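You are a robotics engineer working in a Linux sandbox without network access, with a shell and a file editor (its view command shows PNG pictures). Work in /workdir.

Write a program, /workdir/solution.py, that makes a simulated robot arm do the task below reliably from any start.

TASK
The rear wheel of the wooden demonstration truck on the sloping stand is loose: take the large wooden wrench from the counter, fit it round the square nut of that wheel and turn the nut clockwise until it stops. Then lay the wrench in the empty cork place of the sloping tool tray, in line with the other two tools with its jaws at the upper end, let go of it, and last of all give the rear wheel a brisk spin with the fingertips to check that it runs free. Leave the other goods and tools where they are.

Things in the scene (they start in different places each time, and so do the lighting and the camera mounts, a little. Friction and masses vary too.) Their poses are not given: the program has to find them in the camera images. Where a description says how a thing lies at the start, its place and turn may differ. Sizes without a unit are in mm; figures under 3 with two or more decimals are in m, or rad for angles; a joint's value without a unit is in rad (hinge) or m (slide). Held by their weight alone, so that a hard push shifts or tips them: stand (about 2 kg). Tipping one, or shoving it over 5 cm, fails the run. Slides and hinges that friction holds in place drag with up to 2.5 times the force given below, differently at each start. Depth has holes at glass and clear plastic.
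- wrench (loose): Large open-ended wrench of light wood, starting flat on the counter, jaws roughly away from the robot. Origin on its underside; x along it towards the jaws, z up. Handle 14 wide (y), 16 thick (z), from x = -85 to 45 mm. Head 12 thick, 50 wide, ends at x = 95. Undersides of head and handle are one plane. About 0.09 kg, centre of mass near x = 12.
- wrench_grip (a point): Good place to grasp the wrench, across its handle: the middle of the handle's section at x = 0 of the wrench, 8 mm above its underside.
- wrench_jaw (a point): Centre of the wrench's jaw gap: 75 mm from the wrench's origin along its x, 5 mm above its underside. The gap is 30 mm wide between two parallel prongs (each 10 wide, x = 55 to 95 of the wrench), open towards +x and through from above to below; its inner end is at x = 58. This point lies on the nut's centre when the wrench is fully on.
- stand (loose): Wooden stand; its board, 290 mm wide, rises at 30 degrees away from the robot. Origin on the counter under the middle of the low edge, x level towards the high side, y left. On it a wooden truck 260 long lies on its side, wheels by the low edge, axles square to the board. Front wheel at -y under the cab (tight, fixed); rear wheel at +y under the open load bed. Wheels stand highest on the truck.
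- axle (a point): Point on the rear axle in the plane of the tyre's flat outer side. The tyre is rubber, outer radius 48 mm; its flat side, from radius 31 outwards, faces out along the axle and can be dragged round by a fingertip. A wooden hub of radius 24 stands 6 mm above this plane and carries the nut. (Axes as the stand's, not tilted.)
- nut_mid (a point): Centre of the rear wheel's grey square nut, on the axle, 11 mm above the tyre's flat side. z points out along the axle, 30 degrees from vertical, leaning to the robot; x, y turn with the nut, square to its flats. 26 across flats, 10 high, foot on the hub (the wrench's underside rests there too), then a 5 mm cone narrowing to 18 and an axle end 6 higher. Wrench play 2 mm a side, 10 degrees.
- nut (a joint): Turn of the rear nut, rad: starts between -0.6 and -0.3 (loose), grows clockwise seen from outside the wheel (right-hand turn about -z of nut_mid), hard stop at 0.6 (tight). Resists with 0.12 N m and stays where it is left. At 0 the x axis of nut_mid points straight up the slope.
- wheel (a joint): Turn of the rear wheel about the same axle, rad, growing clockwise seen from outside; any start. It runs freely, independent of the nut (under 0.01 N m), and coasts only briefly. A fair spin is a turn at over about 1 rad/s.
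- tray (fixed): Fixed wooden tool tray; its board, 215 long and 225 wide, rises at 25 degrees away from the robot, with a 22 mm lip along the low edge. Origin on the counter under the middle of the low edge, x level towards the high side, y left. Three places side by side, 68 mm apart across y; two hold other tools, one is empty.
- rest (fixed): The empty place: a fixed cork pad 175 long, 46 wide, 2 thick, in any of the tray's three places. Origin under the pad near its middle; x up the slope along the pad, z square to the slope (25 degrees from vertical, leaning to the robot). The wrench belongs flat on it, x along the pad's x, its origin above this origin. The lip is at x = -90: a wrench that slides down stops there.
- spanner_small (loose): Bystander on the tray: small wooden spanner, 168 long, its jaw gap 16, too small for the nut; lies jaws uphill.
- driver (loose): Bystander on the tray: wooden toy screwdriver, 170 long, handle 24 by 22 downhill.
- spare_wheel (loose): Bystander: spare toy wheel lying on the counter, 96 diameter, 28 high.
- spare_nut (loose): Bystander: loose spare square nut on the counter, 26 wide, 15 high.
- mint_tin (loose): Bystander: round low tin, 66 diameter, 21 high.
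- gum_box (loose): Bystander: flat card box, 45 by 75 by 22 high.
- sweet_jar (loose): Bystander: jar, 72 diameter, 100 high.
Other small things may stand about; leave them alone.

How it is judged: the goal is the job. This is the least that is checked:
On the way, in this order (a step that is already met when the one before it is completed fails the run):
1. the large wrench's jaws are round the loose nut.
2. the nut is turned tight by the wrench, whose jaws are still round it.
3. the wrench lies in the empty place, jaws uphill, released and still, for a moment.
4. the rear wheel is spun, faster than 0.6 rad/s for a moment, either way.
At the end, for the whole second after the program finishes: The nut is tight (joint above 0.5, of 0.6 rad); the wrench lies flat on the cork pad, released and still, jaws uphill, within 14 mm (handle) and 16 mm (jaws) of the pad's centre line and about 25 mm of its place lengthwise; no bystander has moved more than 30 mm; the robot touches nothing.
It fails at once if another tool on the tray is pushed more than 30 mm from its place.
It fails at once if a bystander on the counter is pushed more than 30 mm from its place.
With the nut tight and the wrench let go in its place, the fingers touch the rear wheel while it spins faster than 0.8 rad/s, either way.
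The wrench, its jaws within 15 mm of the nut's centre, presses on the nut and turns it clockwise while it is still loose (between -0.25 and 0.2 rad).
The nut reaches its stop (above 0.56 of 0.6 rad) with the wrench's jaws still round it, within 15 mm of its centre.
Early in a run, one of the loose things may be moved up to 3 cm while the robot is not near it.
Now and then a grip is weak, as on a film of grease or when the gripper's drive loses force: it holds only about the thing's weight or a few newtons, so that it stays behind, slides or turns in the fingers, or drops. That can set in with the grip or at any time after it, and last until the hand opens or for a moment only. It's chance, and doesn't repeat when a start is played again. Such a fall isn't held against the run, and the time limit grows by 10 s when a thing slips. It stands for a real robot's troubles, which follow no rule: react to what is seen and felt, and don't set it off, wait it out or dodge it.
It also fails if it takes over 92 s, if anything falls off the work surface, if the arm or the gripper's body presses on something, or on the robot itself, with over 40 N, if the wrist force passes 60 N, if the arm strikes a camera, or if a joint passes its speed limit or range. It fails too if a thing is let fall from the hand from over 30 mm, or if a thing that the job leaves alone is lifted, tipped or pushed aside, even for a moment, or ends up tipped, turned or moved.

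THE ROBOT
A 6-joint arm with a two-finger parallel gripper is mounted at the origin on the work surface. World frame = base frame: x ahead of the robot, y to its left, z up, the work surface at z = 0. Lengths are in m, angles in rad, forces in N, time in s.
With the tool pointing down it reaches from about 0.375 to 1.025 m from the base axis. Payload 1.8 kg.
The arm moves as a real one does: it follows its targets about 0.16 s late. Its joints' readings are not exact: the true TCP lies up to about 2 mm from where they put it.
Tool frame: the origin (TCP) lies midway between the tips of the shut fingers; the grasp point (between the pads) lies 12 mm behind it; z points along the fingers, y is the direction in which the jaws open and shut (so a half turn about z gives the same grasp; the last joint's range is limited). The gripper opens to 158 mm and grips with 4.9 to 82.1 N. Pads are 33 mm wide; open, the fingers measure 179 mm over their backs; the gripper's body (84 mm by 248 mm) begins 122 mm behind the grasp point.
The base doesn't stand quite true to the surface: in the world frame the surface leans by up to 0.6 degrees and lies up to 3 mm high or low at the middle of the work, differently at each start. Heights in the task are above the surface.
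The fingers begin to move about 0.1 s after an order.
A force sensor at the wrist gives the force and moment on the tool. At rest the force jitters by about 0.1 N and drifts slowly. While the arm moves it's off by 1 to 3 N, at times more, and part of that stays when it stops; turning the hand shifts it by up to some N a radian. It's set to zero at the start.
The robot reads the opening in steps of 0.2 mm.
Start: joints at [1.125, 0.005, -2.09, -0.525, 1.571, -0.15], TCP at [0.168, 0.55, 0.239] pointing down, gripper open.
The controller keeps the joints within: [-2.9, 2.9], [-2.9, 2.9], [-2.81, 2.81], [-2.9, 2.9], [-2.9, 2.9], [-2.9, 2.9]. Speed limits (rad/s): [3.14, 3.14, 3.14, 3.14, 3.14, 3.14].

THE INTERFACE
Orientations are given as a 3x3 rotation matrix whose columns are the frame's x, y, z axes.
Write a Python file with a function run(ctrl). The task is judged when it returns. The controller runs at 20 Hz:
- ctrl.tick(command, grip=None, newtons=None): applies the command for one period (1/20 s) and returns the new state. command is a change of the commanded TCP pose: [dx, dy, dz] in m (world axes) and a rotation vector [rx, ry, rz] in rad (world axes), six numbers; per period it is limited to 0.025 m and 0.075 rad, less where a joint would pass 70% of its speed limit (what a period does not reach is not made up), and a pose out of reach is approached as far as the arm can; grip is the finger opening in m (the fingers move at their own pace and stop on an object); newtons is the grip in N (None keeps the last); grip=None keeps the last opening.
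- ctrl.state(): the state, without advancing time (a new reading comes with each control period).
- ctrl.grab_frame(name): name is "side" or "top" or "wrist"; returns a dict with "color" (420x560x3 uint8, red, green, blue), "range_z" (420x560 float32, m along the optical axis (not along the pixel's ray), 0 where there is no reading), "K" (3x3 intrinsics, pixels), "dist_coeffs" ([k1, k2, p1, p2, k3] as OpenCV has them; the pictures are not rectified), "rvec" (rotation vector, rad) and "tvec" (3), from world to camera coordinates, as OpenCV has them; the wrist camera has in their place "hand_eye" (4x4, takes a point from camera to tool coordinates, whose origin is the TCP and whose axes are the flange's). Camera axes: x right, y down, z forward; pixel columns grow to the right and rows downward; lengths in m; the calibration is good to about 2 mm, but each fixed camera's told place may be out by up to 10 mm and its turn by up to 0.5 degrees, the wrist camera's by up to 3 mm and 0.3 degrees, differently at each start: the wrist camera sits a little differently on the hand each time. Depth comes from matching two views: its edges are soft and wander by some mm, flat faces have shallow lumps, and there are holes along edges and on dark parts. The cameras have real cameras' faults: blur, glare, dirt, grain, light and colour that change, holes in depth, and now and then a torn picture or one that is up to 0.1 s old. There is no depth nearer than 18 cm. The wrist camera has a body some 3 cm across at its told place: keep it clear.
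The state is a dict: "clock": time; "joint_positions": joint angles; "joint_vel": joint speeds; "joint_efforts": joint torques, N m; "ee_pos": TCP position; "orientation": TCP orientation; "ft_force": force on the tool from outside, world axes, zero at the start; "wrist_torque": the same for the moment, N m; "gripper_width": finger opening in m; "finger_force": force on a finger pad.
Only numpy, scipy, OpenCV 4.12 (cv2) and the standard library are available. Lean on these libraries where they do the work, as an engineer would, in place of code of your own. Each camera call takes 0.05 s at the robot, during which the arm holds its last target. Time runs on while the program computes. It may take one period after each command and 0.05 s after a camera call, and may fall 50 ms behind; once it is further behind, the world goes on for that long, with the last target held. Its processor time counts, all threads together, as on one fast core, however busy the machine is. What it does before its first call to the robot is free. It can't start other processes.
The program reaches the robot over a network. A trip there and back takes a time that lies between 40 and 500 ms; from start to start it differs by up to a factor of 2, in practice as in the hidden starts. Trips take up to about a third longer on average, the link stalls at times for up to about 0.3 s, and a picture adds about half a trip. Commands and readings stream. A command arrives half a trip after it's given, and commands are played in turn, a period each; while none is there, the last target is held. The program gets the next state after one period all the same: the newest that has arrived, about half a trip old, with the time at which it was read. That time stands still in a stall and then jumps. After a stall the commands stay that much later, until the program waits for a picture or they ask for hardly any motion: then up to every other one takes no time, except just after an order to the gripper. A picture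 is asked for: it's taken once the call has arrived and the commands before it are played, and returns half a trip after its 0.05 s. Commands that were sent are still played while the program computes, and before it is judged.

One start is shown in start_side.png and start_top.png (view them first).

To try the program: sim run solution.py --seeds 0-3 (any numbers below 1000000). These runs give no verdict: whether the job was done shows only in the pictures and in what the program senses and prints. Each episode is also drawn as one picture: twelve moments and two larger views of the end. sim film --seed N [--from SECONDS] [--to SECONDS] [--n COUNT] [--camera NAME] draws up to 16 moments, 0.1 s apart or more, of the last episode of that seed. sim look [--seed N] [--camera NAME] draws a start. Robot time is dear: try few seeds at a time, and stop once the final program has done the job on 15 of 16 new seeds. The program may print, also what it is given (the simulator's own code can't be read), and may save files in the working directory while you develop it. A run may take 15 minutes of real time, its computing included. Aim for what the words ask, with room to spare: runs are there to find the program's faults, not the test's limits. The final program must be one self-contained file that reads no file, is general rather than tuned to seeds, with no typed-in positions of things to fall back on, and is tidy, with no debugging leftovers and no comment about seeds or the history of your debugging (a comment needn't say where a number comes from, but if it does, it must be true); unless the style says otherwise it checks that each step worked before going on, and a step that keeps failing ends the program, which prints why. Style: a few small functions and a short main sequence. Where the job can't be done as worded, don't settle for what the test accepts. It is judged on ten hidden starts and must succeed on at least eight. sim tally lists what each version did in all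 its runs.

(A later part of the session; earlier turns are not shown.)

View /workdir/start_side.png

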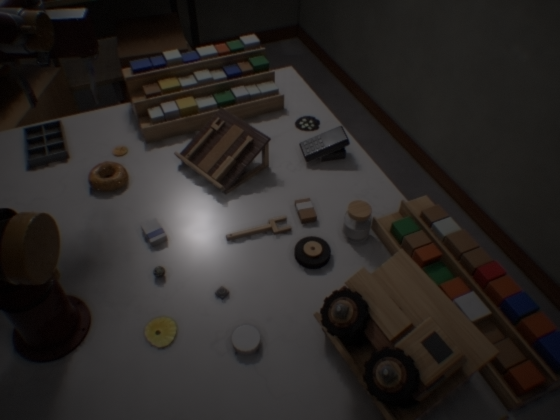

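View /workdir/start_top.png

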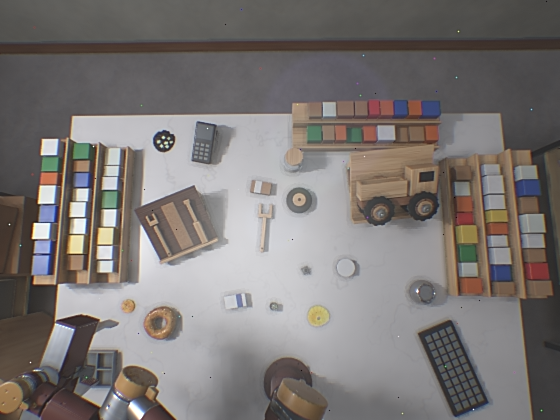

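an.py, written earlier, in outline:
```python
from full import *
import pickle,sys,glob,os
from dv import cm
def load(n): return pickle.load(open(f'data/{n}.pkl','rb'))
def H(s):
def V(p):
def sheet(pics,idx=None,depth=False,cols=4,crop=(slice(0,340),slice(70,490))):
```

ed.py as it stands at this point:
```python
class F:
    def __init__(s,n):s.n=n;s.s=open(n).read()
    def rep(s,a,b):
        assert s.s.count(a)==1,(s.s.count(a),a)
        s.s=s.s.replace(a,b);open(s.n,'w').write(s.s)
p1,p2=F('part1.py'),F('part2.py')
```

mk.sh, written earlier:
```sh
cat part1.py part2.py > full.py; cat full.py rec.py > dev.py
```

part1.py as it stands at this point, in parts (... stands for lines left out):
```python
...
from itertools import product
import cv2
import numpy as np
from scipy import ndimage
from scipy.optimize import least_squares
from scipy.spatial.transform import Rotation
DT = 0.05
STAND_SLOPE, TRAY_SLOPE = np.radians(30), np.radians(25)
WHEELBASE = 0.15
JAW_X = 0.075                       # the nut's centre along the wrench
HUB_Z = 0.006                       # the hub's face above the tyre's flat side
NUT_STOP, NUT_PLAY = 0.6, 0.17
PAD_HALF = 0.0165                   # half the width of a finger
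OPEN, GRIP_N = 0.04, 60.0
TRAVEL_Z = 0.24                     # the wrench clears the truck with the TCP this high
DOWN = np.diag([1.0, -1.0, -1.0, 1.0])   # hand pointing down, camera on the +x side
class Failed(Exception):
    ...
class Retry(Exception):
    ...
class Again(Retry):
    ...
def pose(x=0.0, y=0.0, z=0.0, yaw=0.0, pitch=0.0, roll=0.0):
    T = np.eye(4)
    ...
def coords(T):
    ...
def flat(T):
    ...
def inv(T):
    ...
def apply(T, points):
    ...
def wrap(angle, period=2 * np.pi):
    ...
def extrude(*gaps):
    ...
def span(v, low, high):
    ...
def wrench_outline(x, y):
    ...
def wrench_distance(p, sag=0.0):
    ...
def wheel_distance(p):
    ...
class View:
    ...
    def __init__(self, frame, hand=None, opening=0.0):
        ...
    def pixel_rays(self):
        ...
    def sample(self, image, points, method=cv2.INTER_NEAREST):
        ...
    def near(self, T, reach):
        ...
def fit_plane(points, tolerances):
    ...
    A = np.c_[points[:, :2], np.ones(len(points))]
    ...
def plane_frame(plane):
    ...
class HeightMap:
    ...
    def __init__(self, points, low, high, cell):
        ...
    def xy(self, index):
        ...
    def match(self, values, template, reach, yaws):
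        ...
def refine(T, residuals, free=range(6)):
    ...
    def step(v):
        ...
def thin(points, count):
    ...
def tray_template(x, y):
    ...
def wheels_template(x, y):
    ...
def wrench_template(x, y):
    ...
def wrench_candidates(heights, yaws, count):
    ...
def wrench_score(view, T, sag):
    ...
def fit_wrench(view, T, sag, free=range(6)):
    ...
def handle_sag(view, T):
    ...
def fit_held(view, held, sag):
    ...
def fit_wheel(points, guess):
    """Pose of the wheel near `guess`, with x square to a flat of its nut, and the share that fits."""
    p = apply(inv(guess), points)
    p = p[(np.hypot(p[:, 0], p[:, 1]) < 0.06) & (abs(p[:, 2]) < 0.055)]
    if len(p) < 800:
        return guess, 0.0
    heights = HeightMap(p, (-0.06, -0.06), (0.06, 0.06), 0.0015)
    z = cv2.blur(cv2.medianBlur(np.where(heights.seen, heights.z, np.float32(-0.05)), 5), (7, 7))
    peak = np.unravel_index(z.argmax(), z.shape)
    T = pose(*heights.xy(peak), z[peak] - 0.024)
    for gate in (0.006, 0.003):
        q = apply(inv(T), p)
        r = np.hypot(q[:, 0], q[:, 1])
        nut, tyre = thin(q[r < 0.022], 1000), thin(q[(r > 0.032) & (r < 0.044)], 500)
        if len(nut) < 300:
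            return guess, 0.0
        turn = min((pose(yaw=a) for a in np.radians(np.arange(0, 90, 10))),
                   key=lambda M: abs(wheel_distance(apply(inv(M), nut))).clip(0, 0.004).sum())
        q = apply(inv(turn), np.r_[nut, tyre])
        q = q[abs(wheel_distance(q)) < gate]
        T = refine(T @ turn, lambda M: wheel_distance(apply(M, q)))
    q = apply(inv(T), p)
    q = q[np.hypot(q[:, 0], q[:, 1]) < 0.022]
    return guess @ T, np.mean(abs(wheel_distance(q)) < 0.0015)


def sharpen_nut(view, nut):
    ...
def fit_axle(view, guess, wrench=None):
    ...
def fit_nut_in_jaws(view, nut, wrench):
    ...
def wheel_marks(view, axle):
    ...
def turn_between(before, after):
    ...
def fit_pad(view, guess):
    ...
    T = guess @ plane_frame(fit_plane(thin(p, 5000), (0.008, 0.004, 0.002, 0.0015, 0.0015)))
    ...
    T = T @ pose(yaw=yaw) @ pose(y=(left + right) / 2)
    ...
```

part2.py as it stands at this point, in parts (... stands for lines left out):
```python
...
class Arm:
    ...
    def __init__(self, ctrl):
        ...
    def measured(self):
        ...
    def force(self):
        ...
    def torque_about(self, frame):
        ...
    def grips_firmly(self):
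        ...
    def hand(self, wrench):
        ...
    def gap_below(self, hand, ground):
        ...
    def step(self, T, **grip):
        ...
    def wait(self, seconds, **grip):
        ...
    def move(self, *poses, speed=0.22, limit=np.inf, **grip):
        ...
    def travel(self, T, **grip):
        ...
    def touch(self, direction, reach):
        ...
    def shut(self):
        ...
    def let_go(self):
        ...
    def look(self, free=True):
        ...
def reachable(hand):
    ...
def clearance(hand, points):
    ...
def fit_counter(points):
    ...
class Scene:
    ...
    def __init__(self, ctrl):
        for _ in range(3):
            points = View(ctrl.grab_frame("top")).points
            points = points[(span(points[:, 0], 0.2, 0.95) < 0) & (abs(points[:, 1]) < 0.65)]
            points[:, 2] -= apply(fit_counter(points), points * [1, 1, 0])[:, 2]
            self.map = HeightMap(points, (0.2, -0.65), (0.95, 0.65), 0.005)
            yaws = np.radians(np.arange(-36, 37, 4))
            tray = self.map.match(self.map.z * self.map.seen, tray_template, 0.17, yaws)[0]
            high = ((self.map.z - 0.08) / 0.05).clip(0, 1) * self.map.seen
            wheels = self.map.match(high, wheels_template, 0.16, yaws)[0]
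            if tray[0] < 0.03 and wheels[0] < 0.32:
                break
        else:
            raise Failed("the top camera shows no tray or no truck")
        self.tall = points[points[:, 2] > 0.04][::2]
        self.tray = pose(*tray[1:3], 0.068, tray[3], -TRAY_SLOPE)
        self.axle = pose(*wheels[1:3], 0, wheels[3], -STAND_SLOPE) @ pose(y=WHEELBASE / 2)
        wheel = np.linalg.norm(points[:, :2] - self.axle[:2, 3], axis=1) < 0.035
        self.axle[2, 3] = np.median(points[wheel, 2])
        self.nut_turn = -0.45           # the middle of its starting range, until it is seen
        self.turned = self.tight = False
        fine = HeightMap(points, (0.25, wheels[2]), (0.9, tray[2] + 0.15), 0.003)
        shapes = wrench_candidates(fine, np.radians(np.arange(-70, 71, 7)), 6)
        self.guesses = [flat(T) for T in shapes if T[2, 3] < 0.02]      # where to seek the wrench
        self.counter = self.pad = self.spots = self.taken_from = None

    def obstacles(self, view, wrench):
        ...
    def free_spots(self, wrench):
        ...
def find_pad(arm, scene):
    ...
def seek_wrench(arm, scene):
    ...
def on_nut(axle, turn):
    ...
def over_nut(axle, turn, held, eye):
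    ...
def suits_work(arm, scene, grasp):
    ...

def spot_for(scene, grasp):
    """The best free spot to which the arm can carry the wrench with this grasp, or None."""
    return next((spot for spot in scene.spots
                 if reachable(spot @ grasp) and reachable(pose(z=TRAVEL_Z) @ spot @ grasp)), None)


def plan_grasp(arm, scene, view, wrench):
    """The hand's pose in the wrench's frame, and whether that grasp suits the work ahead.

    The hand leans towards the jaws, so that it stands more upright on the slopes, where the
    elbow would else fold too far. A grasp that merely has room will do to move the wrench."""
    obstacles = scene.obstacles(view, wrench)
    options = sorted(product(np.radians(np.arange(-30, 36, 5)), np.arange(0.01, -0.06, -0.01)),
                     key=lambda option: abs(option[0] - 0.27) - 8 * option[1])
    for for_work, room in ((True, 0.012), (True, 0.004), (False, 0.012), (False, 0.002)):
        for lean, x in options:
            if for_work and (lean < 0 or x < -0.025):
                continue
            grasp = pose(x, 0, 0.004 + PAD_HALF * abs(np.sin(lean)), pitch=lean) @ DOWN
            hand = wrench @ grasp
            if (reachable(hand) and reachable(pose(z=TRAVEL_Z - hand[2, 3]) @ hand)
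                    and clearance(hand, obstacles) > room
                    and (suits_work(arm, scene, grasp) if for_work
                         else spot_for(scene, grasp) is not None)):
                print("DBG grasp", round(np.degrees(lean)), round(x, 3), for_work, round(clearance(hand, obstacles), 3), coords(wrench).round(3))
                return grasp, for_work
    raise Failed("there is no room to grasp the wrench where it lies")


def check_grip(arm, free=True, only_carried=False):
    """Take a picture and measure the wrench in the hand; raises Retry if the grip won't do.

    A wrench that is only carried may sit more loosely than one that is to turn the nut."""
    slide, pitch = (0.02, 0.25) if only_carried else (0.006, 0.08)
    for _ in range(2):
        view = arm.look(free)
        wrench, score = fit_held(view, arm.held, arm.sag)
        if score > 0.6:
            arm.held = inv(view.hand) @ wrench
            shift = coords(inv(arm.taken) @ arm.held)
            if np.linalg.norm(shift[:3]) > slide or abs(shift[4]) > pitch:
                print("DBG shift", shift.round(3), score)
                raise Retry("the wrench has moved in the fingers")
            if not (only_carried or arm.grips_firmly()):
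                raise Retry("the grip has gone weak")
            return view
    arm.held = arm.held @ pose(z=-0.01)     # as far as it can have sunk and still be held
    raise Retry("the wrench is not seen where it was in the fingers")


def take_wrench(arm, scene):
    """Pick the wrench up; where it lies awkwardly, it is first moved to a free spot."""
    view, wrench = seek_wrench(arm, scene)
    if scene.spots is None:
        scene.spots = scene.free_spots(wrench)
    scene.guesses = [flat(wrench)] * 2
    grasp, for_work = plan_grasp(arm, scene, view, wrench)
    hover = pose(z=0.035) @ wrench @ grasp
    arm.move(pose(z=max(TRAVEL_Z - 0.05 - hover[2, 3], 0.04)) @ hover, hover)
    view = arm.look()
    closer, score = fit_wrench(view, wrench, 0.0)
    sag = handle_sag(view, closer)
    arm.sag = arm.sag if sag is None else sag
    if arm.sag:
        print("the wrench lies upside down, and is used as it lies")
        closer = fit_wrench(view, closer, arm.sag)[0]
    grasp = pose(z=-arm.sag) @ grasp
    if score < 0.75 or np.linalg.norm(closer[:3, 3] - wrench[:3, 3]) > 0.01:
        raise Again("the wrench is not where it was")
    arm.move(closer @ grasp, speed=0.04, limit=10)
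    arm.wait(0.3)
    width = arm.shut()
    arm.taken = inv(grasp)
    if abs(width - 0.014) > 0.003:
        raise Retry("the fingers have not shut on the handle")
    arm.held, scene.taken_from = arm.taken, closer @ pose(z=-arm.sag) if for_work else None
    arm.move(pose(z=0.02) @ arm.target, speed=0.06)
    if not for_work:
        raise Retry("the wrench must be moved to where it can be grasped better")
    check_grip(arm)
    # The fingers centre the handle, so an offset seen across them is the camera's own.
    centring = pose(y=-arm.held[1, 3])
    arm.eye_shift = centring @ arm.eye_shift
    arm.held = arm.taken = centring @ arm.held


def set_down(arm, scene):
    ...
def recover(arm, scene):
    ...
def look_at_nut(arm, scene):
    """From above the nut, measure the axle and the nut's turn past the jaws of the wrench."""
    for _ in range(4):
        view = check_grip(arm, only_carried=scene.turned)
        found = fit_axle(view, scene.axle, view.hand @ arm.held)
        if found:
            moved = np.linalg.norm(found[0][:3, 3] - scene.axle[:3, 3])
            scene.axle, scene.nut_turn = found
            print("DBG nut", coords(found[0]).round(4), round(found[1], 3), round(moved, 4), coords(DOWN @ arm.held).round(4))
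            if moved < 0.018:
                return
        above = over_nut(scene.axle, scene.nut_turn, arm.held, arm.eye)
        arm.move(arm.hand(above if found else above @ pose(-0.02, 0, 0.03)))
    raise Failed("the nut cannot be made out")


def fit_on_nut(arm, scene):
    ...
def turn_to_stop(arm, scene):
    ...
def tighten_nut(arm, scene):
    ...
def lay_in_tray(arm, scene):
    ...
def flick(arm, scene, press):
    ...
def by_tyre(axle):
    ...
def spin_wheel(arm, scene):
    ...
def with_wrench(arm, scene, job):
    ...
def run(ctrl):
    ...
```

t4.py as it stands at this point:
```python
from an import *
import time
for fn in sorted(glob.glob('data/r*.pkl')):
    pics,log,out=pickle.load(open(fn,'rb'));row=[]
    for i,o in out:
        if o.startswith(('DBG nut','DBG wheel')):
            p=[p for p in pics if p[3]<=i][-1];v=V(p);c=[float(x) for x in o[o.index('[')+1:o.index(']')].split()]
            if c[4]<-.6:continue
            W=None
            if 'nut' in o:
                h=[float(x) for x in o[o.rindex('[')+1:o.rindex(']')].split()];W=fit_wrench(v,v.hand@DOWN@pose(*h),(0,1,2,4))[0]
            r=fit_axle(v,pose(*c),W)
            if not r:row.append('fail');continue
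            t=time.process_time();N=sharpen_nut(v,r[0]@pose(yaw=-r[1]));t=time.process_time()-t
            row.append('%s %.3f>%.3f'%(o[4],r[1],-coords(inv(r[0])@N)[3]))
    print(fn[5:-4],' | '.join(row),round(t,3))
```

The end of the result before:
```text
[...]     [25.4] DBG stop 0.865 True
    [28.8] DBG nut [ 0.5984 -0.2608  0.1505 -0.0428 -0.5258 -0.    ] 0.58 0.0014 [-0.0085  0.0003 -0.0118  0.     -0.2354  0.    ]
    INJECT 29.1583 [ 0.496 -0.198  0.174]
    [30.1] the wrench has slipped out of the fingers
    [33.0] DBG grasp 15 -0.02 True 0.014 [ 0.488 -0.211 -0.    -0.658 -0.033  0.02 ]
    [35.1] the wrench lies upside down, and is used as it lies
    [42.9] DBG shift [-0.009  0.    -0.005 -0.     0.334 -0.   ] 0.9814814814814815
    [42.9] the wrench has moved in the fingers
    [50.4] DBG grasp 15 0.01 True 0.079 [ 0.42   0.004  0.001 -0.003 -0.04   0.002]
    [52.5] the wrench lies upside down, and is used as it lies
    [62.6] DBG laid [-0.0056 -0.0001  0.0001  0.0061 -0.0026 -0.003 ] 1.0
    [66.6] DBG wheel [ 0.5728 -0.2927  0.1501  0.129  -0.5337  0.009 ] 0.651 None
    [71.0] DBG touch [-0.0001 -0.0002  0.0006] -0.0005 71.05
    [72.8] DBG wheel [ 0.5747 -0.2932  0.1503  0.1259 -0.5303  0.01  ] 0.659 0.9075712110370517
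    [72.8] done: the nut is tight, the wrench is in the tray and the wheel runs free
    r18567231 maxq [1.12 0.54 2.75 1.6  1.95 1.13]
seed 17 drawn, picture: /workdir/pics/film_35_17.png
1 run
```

```bash
cd /workdir; python3 -c "
from an import *
P=[]
for n,ix in (('r18529370',(6,7,8,9)),('r18539346',(7,8,9,10)),('r18567231',(9,10,11,12))):
  pics,log,out=load(n);P+=[pics[i] for i in ix]
sheet(P,crop=(slice(0,370),slice(0,560)),cols=4)
"; sim film --seed 17 --from 28.8 --to 39 --n 12
```

View /workdir/m.png

```text
picture: /workdir/pics/part_1_17.png
```

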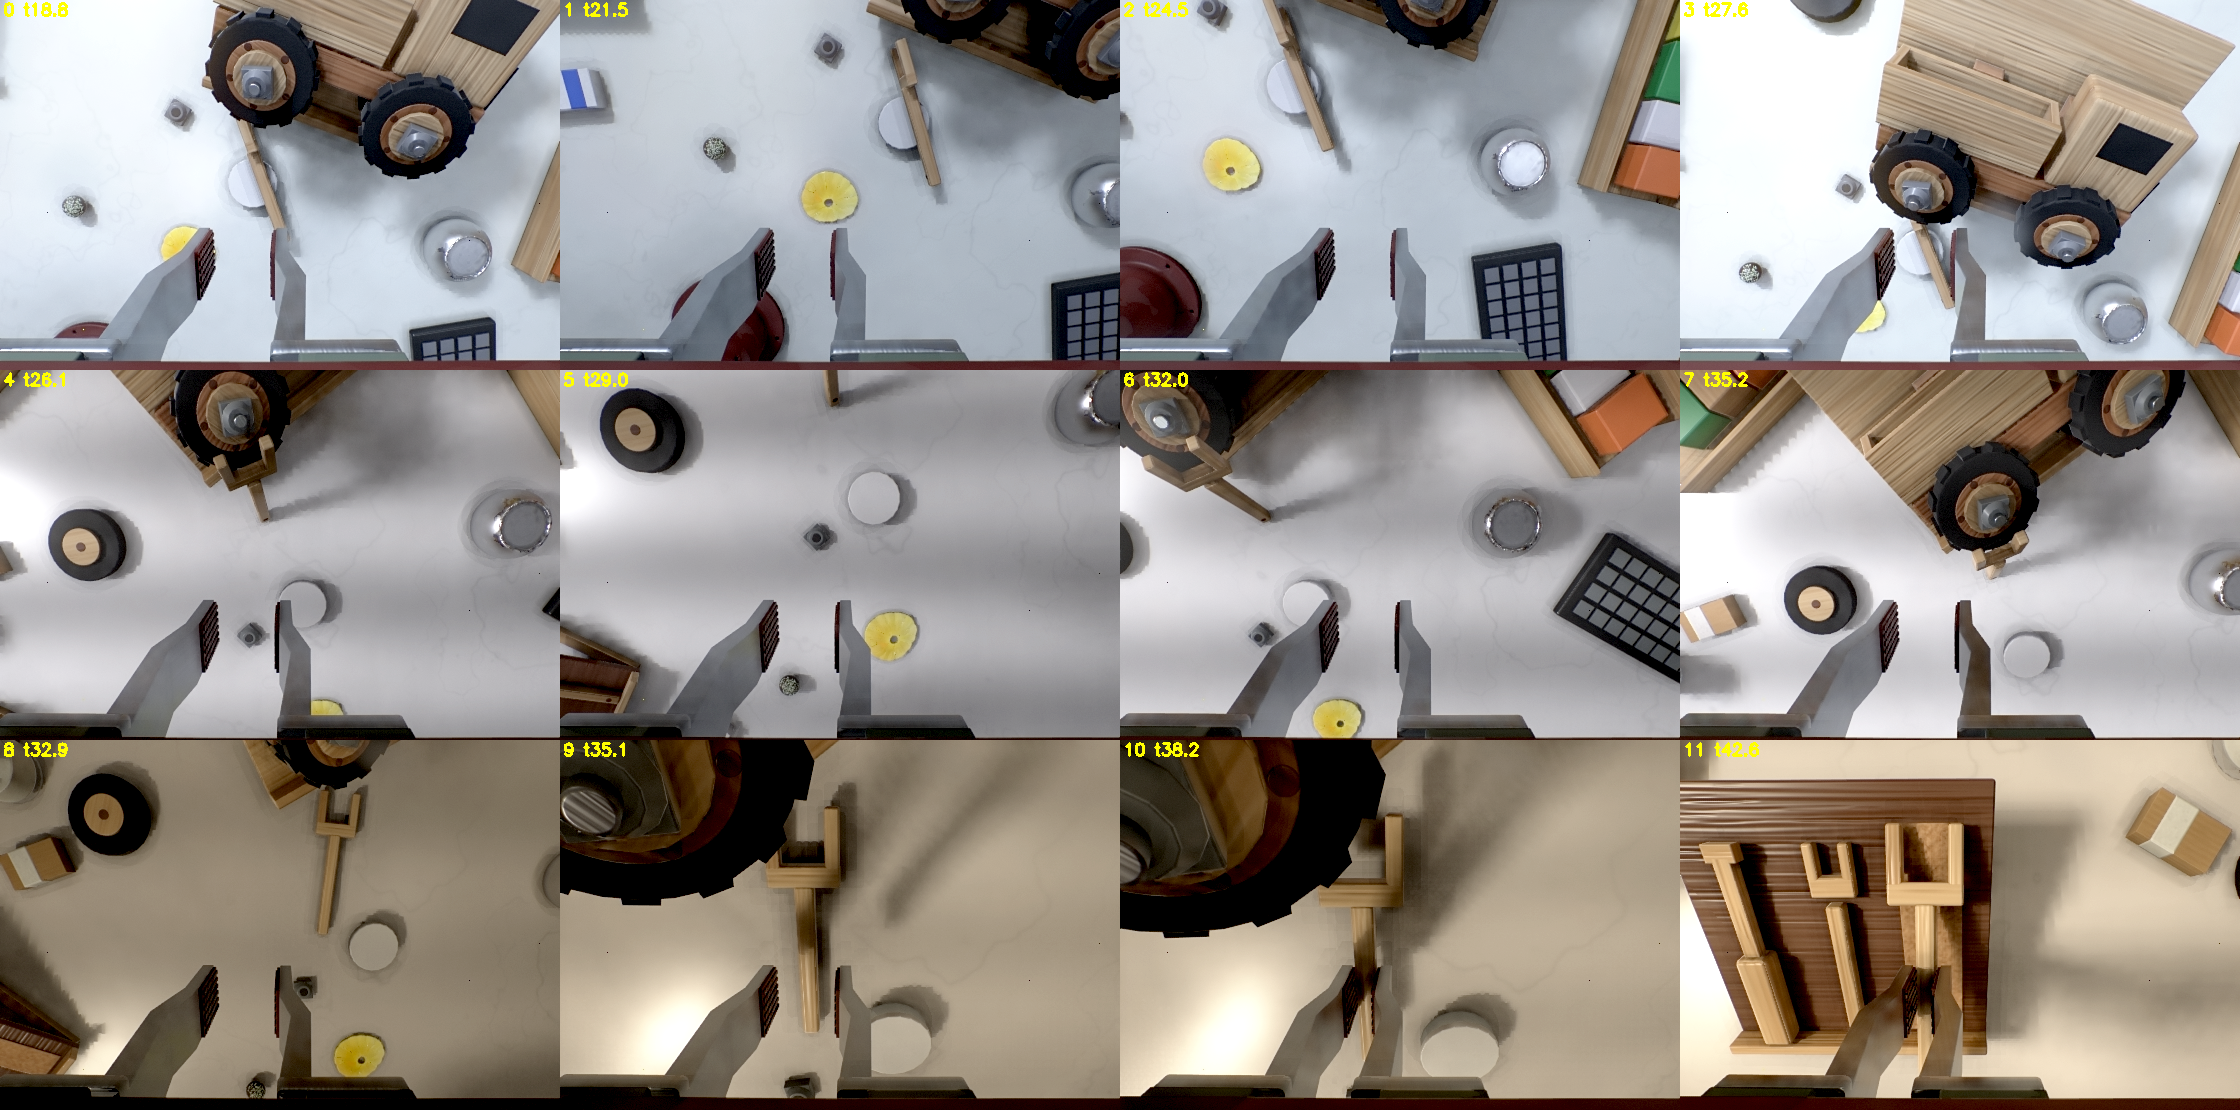

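```bash
cd /workdir; python3 - <<'E'
from ed import *
p1.rep('''    p = p[(np.hypot(p[:, 0], p[:, 1]) < 0.06) & (abs(p[:, 2]) < 0.055)]
    if len(p) < 800:
        return guess, 0.0
    heights = HeightMap(p, (-0.06, -0.06), (0.06, 0.06), 0.0015)''','''    p = p[(np.hypot(p[:, 0], p[:, 1]) < 0.11) & (abs(p[:, 2]) < 0.055)]
    if len(p) < 800:
        return guess, 0.0
    heights = HeightMap(p, (-0.07, -0.07), (0.07, 0.07), 0.0015)''')
p2.rep("def plan_grasp(arm, scene, view, wrench):","def plan_grasp(arm, scene, wrench, obstacles):")
p2.rep('''    obstacles = scene.obstacles(view, wrench)
    options''','''    options''')
p2.rep("    grasp, for_work = plan_grasp(arm, scene, view, wrench)\n","    obstacles = scene.obstacles(view, wrench)\n    grasp, for_work = plan_grasp(arm, scene, wrench, obstacles)\n")
p2.rep('''def check_grip(''','''def way_out(wrench, hand, obstacles):
    """The shift that draws the wrench from under anything that overhangs it; None if needless."""
    high = obstacles[apply(inv(wrench), obstacles)[:, 2] > 0.04]
    for x, y in sorted(product(np.arange(-4, 5) * 0.02, repeat=2), key=lambda s: np.hypot(*s)):
        shift = pose(x, y, 0.02)
        p = apply(inv(flat(shift @ wrench)), high)
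        if (wrench_outline(p[:, 0], p[:, 1]) < 0.012).sum() < 3:
            if x == y == 0:
                return None
            if reachable(shift @ hand) and clearance(shift @ hand, obstacles) > 0.002:
                return shift
    return None


def check_grip(''')
p2.rep('''    arm.move(pose(z=0.02) @ arm.target, speed=0.06)
''','''    shift = way_out(wrench, arm.target, obstacles)
    arm.move(pose(z=0.02) @ arm.target, speed=0.06)
    if shift is not None:
        arm.move(pose(z=shift[2, 3]) @ arm.target, shift @ arm.target, speed=0.1)
''')
p2.rep('''    for _ in range(4):
        view = check_grip(arm, only''','''    for attempt in range(1, 5):
        view = check_grip(arm, only''')
p2.rep("above @ pose(-0.02, 0, 0.03)","above @ pose(-0.015 * attempt, 0, 0.02 * attempt)")
p2.rep('''      # where to seek the wrench
''','''      # where to seek the wrench
        self.guesses.append(pose(*(self.tray + self.axle)[:2, 3] / 2))
''')
E
sh mk.sh; cat > t5.py <<'E'
from an import *
rng=np.random.default_rng(0);n=ok=wrong=0
for fn in sorted(glob.glob('data/r*.pkl'))[2:]:
    pics,log,out=pickle.load(open(fn,'rb'))
    for i,o in [x for x in out if x[1].startswith('DBG nut')][:1]:
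        p=[p for p in pics if p[3]<=i][-1];v=V(p);c=np.array([float(x) for x in o[o.index('[')+1:o.index(']')].split()])
        h=[float(x) for x in o[o.rindex('[')+1:o.rindex(']')].split()];W=fit_wrench(v,v.hand@DOWN@pose(*h),0.,(0,1,2,4))[0]
        for k in range(6):
            a=rng.uniform(0,6.28);r=fit_axle(v,pose(*(c+[.055*np.cos(a),.055*np.sin(a),.01,rng.uniform(-.1,.1),0,0])),W);n+=1
            if r: e=np.linalg.norm(r[0][:3,3]-c[:3]);ok+=e<.004;wrong+=e>=.004
print(n,ok,wrong)
E
python3 t5.py; cat part2.py | sed -n '/^# -.* taking/,$p'
```

```text
114 114 0
# ---------------------------------------------------------------- taking the wrench

def seek_wrench(arm, scene):
    """Look down on each guess in turn; returns the picture and the wrench's pose."""
    for guess in scene.guesses:
        x, y, _, yaw = coords(guess)[:4]
        hands = [pose(x, y, TRAVEL_Z, np.clip(yaw, -0.7, 0.7)) @ pose(ahead, pitch=lean) @ DOWN
                 for ahead, lean in ((-0.04, 0), (0.02, 0.2), (0.08, 0.4), (0.15, 0.6))]
        if not any(map(reachable, hands)):
            continue
        arm.travel(next(filter(reachable, hands)), grip=OPEN)
        view = arm.look()
        for reach, yaws, count in ((0.16, yaw + np.arange(-0.2, 0.21, 0.1), 1),
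                                   (0.3, np.arange(-3.1, 3.1, 0.12), 6)):
            heights = HeightMap(view.points, (x - reach, y - reach), (x + reach, y + reach), 0.003)
            for candidate in wrench_candidates(heights, yaws, count):
                wrench, score = fit_wrench(view, candidate, 0.0)
                if score > 0.85:
                    return view, wrench
    raise Failed("the wrench is nowhere to be seen")


def on_nut(axle, turn):
    """The wrench's pose round the nut, just clear of the hub and of the gap's inner end."""
    return axle @ pose(yaw=-turn) @ pose(-JAW_X - 0.001, 0, HUB_Z + 0.003)


def over_nut(axle, turn, held, eye):
    """The wrench's pose above the nut, drawn back so that the camera sees past its jaws."""
    height = 0.05
    x, _, z = (inv(held) @ eye)[:3, 3]
    back = 0.116 + (0.1 - x) * height / z - JAW_X
    return on_nut(axle, turn) @ pose(-max(back, 0), 0, height)


def suits_work(arm, scene, grasp):
    """Whether the arm can reach the nut and the tray with this grasp."""
    work = [scene.pad, scene.pad @ pose(z=0.05)]
    for turn in () if scene.tight else (scene.nut_turn, 0.2, NUT_STOP + NUT_PLAY + 0.1):
        work += [on_nut(scene.axle, turn), over_nut(scene.axle, turn, inv(grasp), arm.eye)]
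    return all(reachable(T @ grasp) for T in work)


def spot_for(scene, grasp):
    """The best free spot to which the arm can carry the wrench with this grasp, or None."""
    return next((spot for spot in scene.spots
                 if reachable(spot @ grasp) and reachable(pose(z=TRAVEL_Z) @ spot @ grasp)), None)


def plan_grasp(arm, scene, wrench, obstacles):
    """The hand's pose in the wrench's frame, and whether that grasp suits the work ahead.

    The hand leans towards the jaws, so that it stands more upright on the slopes, where the
    elbow would else fold too far. A grasp that merely has room will do to move the wrench."""
    options = sorted(product(np.radians(np.arange(-30, 36, 5)), np.arange(0.01, -0.06, -0.01)),
                     key=lambda option: abs(option[0] - 0.27) - 8 * option[1])
    for for_work, room in ((True, 0.012), (True, 0.004), (False, 0.012), (False, 0.002)):
        for lean, x in options:
            if for_work and (lean < 0 or x < -0.025):
                continue
            grasp = pose(x, 0, 0.004 + PAD_HALF * abs(np.sin(lean)), pitch=lean) @ DOWN
            hand = wrench @ grasp
            if (reachable(hand) and reachable(pose(z=TRAVEL_Z - hand[2, 3]) @ hand)
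                    and clearance(hand, obstacles) > room
                    and (suits_work(arm, scene, grasp) if for_work
                         else spot_for(scene, grasp) is not None)):
                print("DBG grasp", round(np.degrees(lean)), round(x, 3), for_work, round(clearance(hand, obstacles), 3), coords(wrench).round(3))
                return grasp, for_work
    raise Failed("there is no room to grasp the wrench where it lies")


def way_out(wrench, hand, obstacles):
    """The shift that draws the wrench from under anything that overhangs it; None if needless."""
    high = obstacles[apply(inv(wrench), obstacles)[:, 2] > 0.04]
    for x, y in sorted(product(np.arange(-4, 5) * 0.02, repeat=2), key=lambda s: np.hypot(*s)):
        shift = pose(x, y, 0.02)
        p = apply(inv(flat(shift @ wrench)), high)
        if (wrench_outline(p[:, 0], p[:, 1]) < 0.012).sum() < 3:
            if x == y == 0:
                return None
            if reachable(shift @ hand) and clearance(shift @ hand, obstacles) > 0.002:
                return shift
    return None


def check_grip(arm, free=True, only_carried=False):
    """Take a picture and measure the wrench in the hand; raises Retry if the grip won't do.

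    A wrench that is only carried may sit more loosely than one that is to turn the nut."""
    slide, pitch = (0.02, 0.25) if only_carried else (0.006, 0.08)
    for _ in range(2):
        view = arm.look(free)
        wrench, score = fit_held(view, arm.held, arm.sag)
        if score > 0.6:
            arm.held = inv(view.hand) @ wrench
            shift = coords(inv(arm.taken) @ arm.held)
            if np.linalg.norm(shift[:3]) > slide or abs(shift[4]) > pitch:
                print("DBG shift", shift.round(3), score)
                raise Retry("the wrench has moved in the fingers")
            if not (only_carried or arm.grips_firmly()):
                raise Retry("the grip has gone weak")
            return view
    arm.held = arm.held @ pose(z=-0.01)     # as far as it can have sunk and still be held
    raise Retry("the wrench is not seen where it was in the fingers")


def take_wrench(arm, scene):
    """Pick the wrench up; where it lies awkwardly, it is first moved to a free spot."""
    view, wrench = seek_wrench(arm, scene)
    if scene.spots is None:
        scene.spots = scene.free_spots(wrench)
    scene.guesses = [flat(wrench)] * 2
    obstacles = scene.obstacles(view, wrench)
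    grasp, for_work = plan_grasp(arm, scene, wrench, obstacles)
    hover = pose(z=0.035) @ wrench @ grasp
    arm.move(pose(z=max(TRAVEL_Z - 0.05 - hover[2, 3], 0.04)) @ hover, hover)
    view = arm.look()
    closer, score = fit_wrench(view, wrench, 0.0)
    sag = handle_sag(view, closer)
    arm.sag = arm.sag if sag is None else sag
    if arm.sag:
        print("the wrench lies upside down, and is used as it lies")
        closer = fit_wrench(view, closer, arm.sag)[0]
    grasp = pose(z=-arm.sag) @ grasp
    if score < 0.75 or np.linalg.norm(closer[:3, 3] - wrench[:3, 3]) > 0.01:
        raise Again("the wrench is not where it was")
    arm.move(closer @ grasp, speed=0.04, limit=10)
    arm.wait(0.3)
    width = arm.shut()
    arm.taken = inv(grasp)
    if abs(width - 0.014) > 0.003:
        raise Retry("the fingers have not shut on the handle")
    arm.held, scene.taken_from = arm.taken, closer @ pose(z=-arm.sag) if for_work else None
    shift = way_out(wrench, arm.target, obstacles)
    arm.move(pose(z=0.02) @ arm.target, speed=0.06)
    if shift is not None:
        arm.move(pose(z=shift[2, 3]) @ arm.target, shift @ arm.target, speed=0.1)
    if not for_work:
        raise Retry("the wrench must be moved to where it can be grasped better")
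    check_grip(arm)
    # The fingers centre the handle, so an offset seen across them is the camera's own.
    centring = pose(y=-arm.held[1, 3])
    arm.eye_shift = centring @ arm.eye_shift
    arm.held = arm.taken = centring @ arm.held


def set_down(arm, scene):
    """Put the wrench back if it has only just been lifted, else on a free spot of the counter."""
    spot, go = scene.taken_from, arm.move
    if spot is None or np.linalg.norm((arm.target @ arm.taken - spot)[:3, 3]) > 0.035:
        spot, go = spot_for(scene, inv(arm.taken)), arm.travel
        spot = scene.spots[0] if spot is None else spot
    slipped = coords(inv(arm.taken) @ arm.held)[4]
    hand = arm.hand(spot @ pose(pitch=slipped - np.clip(slipped, -0.4, 0.4)))
    go(pose(z=0.03 - arm.gap_below(hand, spot)) @ hand)
    wrench, score = fit_held(arm.look(), arm.held, arm.sag)
    if score > 0.6:
        arm.held = inv(arm.measured()) @ wrench
    arm.move(pose(z=0.003 - arm.gap_below(hand, spot)) @ hand, speed=0.04)
    arm.wait(0.3)
    arm.let_go()
    scene.guesses = [flat(spot)] * 2


def recover(arm, scene):
    """Set the wrench down if it is still held; else note where to look for it."""
    if arm.held is not None:
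        try:
            return set_down(arm, scene)
        except Retry as why:
            print(why)
    lost = flat(arm.measured() @ arm.taken)
    arm.let_go()
    scene.guesses = [pose(dx, dy) @ lost for dx, dy in ((0, 0), (-0.1, 0.1), (-0.1, -0.12), (0.1, 0))]


# ---------------------------------------------------------------- the job

def look_at_nut(arm, scene):
    """From above the nut, measure the axle and the nut's turn past the jaws of the wrench."""
    for attempt in range(1, 5):
        view = check_grip(arm, only_carried=scene.turned)
        found = fit_axle(view, scene.axle, view.hand @ arm.held)
        if found:
            moved = np.linalg.norm(found[0][:3, 3] - scene.axle[:3, 3])
            scene.axle, scene.nut_turn = found
            print("DBG nut", coords(found[0]).round(4), round(found[1], 3), round(moved, 4), coords(DOWN @ arm.held).round(4))
            if moved < 0.018:
                return
        above = over_nut(scene.axle, scene.nut_turn, arm.held, arm.eye)
        arm.move(arm.hand(above if found else above @ pose(-0.015 * attempt, 0, 0.02 * attempt)))
    raise Failed("the nut cannot be made out")


def fit_on_nut(arm, scene):
    """Lower the jaws over the nut, see that they are round it and centre them."""
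    seat = on_nut(scene.axle, scene.nut_turn)
    arm.move(arm.hand(seat @ pose(z=0.035)), arm.hand(seat @ pose(z=0.02)), speed=0.1)
    arm.move(arm.hand(seat), speed=0.02, limit=8)
    view = check_grip(arm, free=False)
    wrench = view.hand @ arm.held
    centre = fit_nut_in_jaws(view, scene.axle @ pose(yaw=-scene.nut_turn), wrench)
    x, y, z = (np.inf,) * 3 if centre is None else apply(inv(wrench), centre)
    print("DBG seat", (np.array([x, y, z]) * 1e3).round(1), (apply(inv(scene.axle), centre) * 1e3).round(1), arm.force().round(1))
    if abs(x - JAW_X) > 0.006 or abs(y) > 0.0035 or -z > HUB_Z + 0.007:
        raise Again("the jaws are not round the nut")
    scene.axle[:3, 3] = centre
    arm.move(arm.hand(on_nut(scene.axle, scene.nut_turn)))


def turn_to_stop(arm, scene):
    """Turn clockwise until the torque rises above the nut's drag, then take the load off."""
    angle, drag, stop = scene.nut_turn, [], NUT_STOP + NUT_PLAY
    scene.turned = False
    while not scene.turned and arm.grips_firmly():
        angle += DT * np.clip(2 * (stop + 0.02 - angle), 0.06, 0.35)
        arm.step(arm.hand(on_nut(scene.axle, angle)))
        torque = arm.torque_about(scene.axle)
        if scene.nut_turn + 0.4 < angle < stop:
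            drag.append(torque)
        # Joints and contacts give a little, and a low-friction stand turns before the torque grows.
        if drag:
            rise = torque - np.median(drag[-15:])
            scene.turned = angle > stop + (0.03 if rise > 0.16 else 0.22)
        else:
            scene.turned = angle > stop + 0.16
    print("DBG axle", scene.axle.tolist())
    print("DBG stop", round(angle, 3), scene.turned)
    arm.wait(0.3)
    scene.nut_turn = np.clip(angle - NUT_PLAY, scene.nut_turn, NUT_STOP)
    for back in np.arange(angle, scene.nut_turn + 0.07, -0.2 * DT):
        arm.step(arm.hand(on_nut(scene.axle, back)))


def tighten_nut(arm, scene):
    arm.travel(arm.hand(over_nut(scene.axle, scene.nut_turn, arm.held, arm.eye)))
    for turns in range(3):
        look_at_nut(arm, scene)
        scene.tight = scene.nut_turn > NUT_STOP - (0.09 if scene.turned else 0.025)
        if scene.tight:
            return
        if turns == 2:
            raise Retry("the nut does not reach its stop")
        try:
            fit_on_nut(arm, scene)
            turn_to_stop(arm, scene)
        finally:
            arm.move(pose(*scene.axle[:3, 2] * 0.025) @ arm.target, speed=0.04)
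        arm.move(arm.hand(over_nut(scene.axle, scene.nut_turn, arm.held, arm.eye)))


def lay_in_tray(arm, scene):
    arm.travel(arm.hand(scene.pad @ pose(z=0.032)))
    p = check_grip(arm, only_carried=True).near(scene.pad, 0.08)
    cork = p[(abs(p[:, 1]) < 0.018) & (abs(p[:, 2]) < 0.006), 2]
    place = scene.pad @ pose(0.002, 0, np.median(cork) if len(cork) > 200 else 0.002)
    hand = arm.hand(place)
    gap = 0.0025 - arm.gap_below(hand, place)
    arm.move(pose(*place[:3, 2] * gap) @ hand, speed=0.025, limit=8)
    arm.wait(0.3)
    arm.let_go()
    arm.move(pose(*place[:3, 2] * 0.06) @ arm.target, speed=0.1)
    place = place @ pose(z=arm.sag)
    for _ in range(2):
        wrench, score = fit_wrench(arm.look(), place @ pose(-0.005), arm.sag)
        x, y, z, yaw, pitch, _ = abs(coords(inv(place) @ wrench))
        print("DBG laid", coords(inv(place) @ wrench).round(4), score)
        if score > 0.75 and x < 0.018 and y < 0.008 and z < 0.005 and max(yaw, pitch) < 0.08:
            return
    raise Retry("the wrench does not lie right on the pad")


def flick(arm, scene, press):
    """Press the shut fingertips lightly on the tyre's side, drag it and lift off at speed."""
    along, normal = scene.axle[:3, 0], scene.axle[:3, 2]
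    arm.move(pose(*normal * 0.0045) @ by_tyre(scene.axle), speed=0.05)
    contact = arm.touch(-normal, 0.01)
    if contact is None:
        return
    print("DBG touch", apply(inv(by_tyre(scene.axle) @ np.eye(4)), contact[:3, 3]).round(4), ((contact[:3, 3] - by_tyre(scene.axle)[:3, 3]) @ normal).round(4), arm.state["clock"])
    for ahead in (0.002, 0.006, 0.013, 0.021, 0.029, 0.037):
        arm.step(pose(*(along * ahead - normal * press * (0.4 + ahead / 0.05))) @ contact)
    for _ in range(2):
        arm.step(pose(*(along * 0.006 + normal * 0.009)) @ arm.target)


def by_tyre(axle):
    """The hand's pose, nearly upright, with the fingertips' front edge on the tyre's left side."""
    return axle @ pose(-0.017, 0.041, pitch=np.radians(25)) @ pose(-PAD_HALF) @ DOWN


def spin_wheel(arm, scene):
    above = pose(*scene.axle[:3, 2] * 0.06) @ by_tyre(scene.axle)
    arm.travel(above, grip=0.0, newtons=20)
    before, press = None, 0.0013
    for _ in range(6):
        view = arm.look()
        found = fit_axle(view, scene.axle)
        if found is None:
            continue
        scene.axle = found[0]
        marks = wheel_marks(view, scene.axle)
        print("DBG wheel", coords(found[0]).round(4), round(found[1], 3), None if before is None else turn_between(before, marks))
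        if before is not None and abs(turn_between(before, marks)) > 0.35:
            return
        flick(arm, scene, press)
        before, press = marks, press + 0.001
        arm.move(above)
    raise Failed("the rear wheel does not spin")


def with_wrench(arm, scene, job):
    """Do a job with the wrench in hand, taking it afresh when something goes wrong."""
    for _ in range(7):
        try:
            if arm.held is None:
                take_wrench(arm, scene)
            return job(arm, scene)
        except Retry as why:
            print(why)
            if not isinstance(why, Again):
                recover(arm, scene)
    raise Failed(f"{job.__name__} keeps going wrong")


def run(ctrl):
    arm = Arm(ctrl)
    try:
        scene = Scene(ctrl)
        find_pad(arm, scene)
        with_wrench(arm, scene, tighten_nut)
        with_wrench(arm, scene, lay_in_tray)
        spin_wheel(arm, scene)
        print("done: the nut is tight, the wrench is in the tray and the wheel runs free")
    except Failed as why:
        print("stopped:", why)
```

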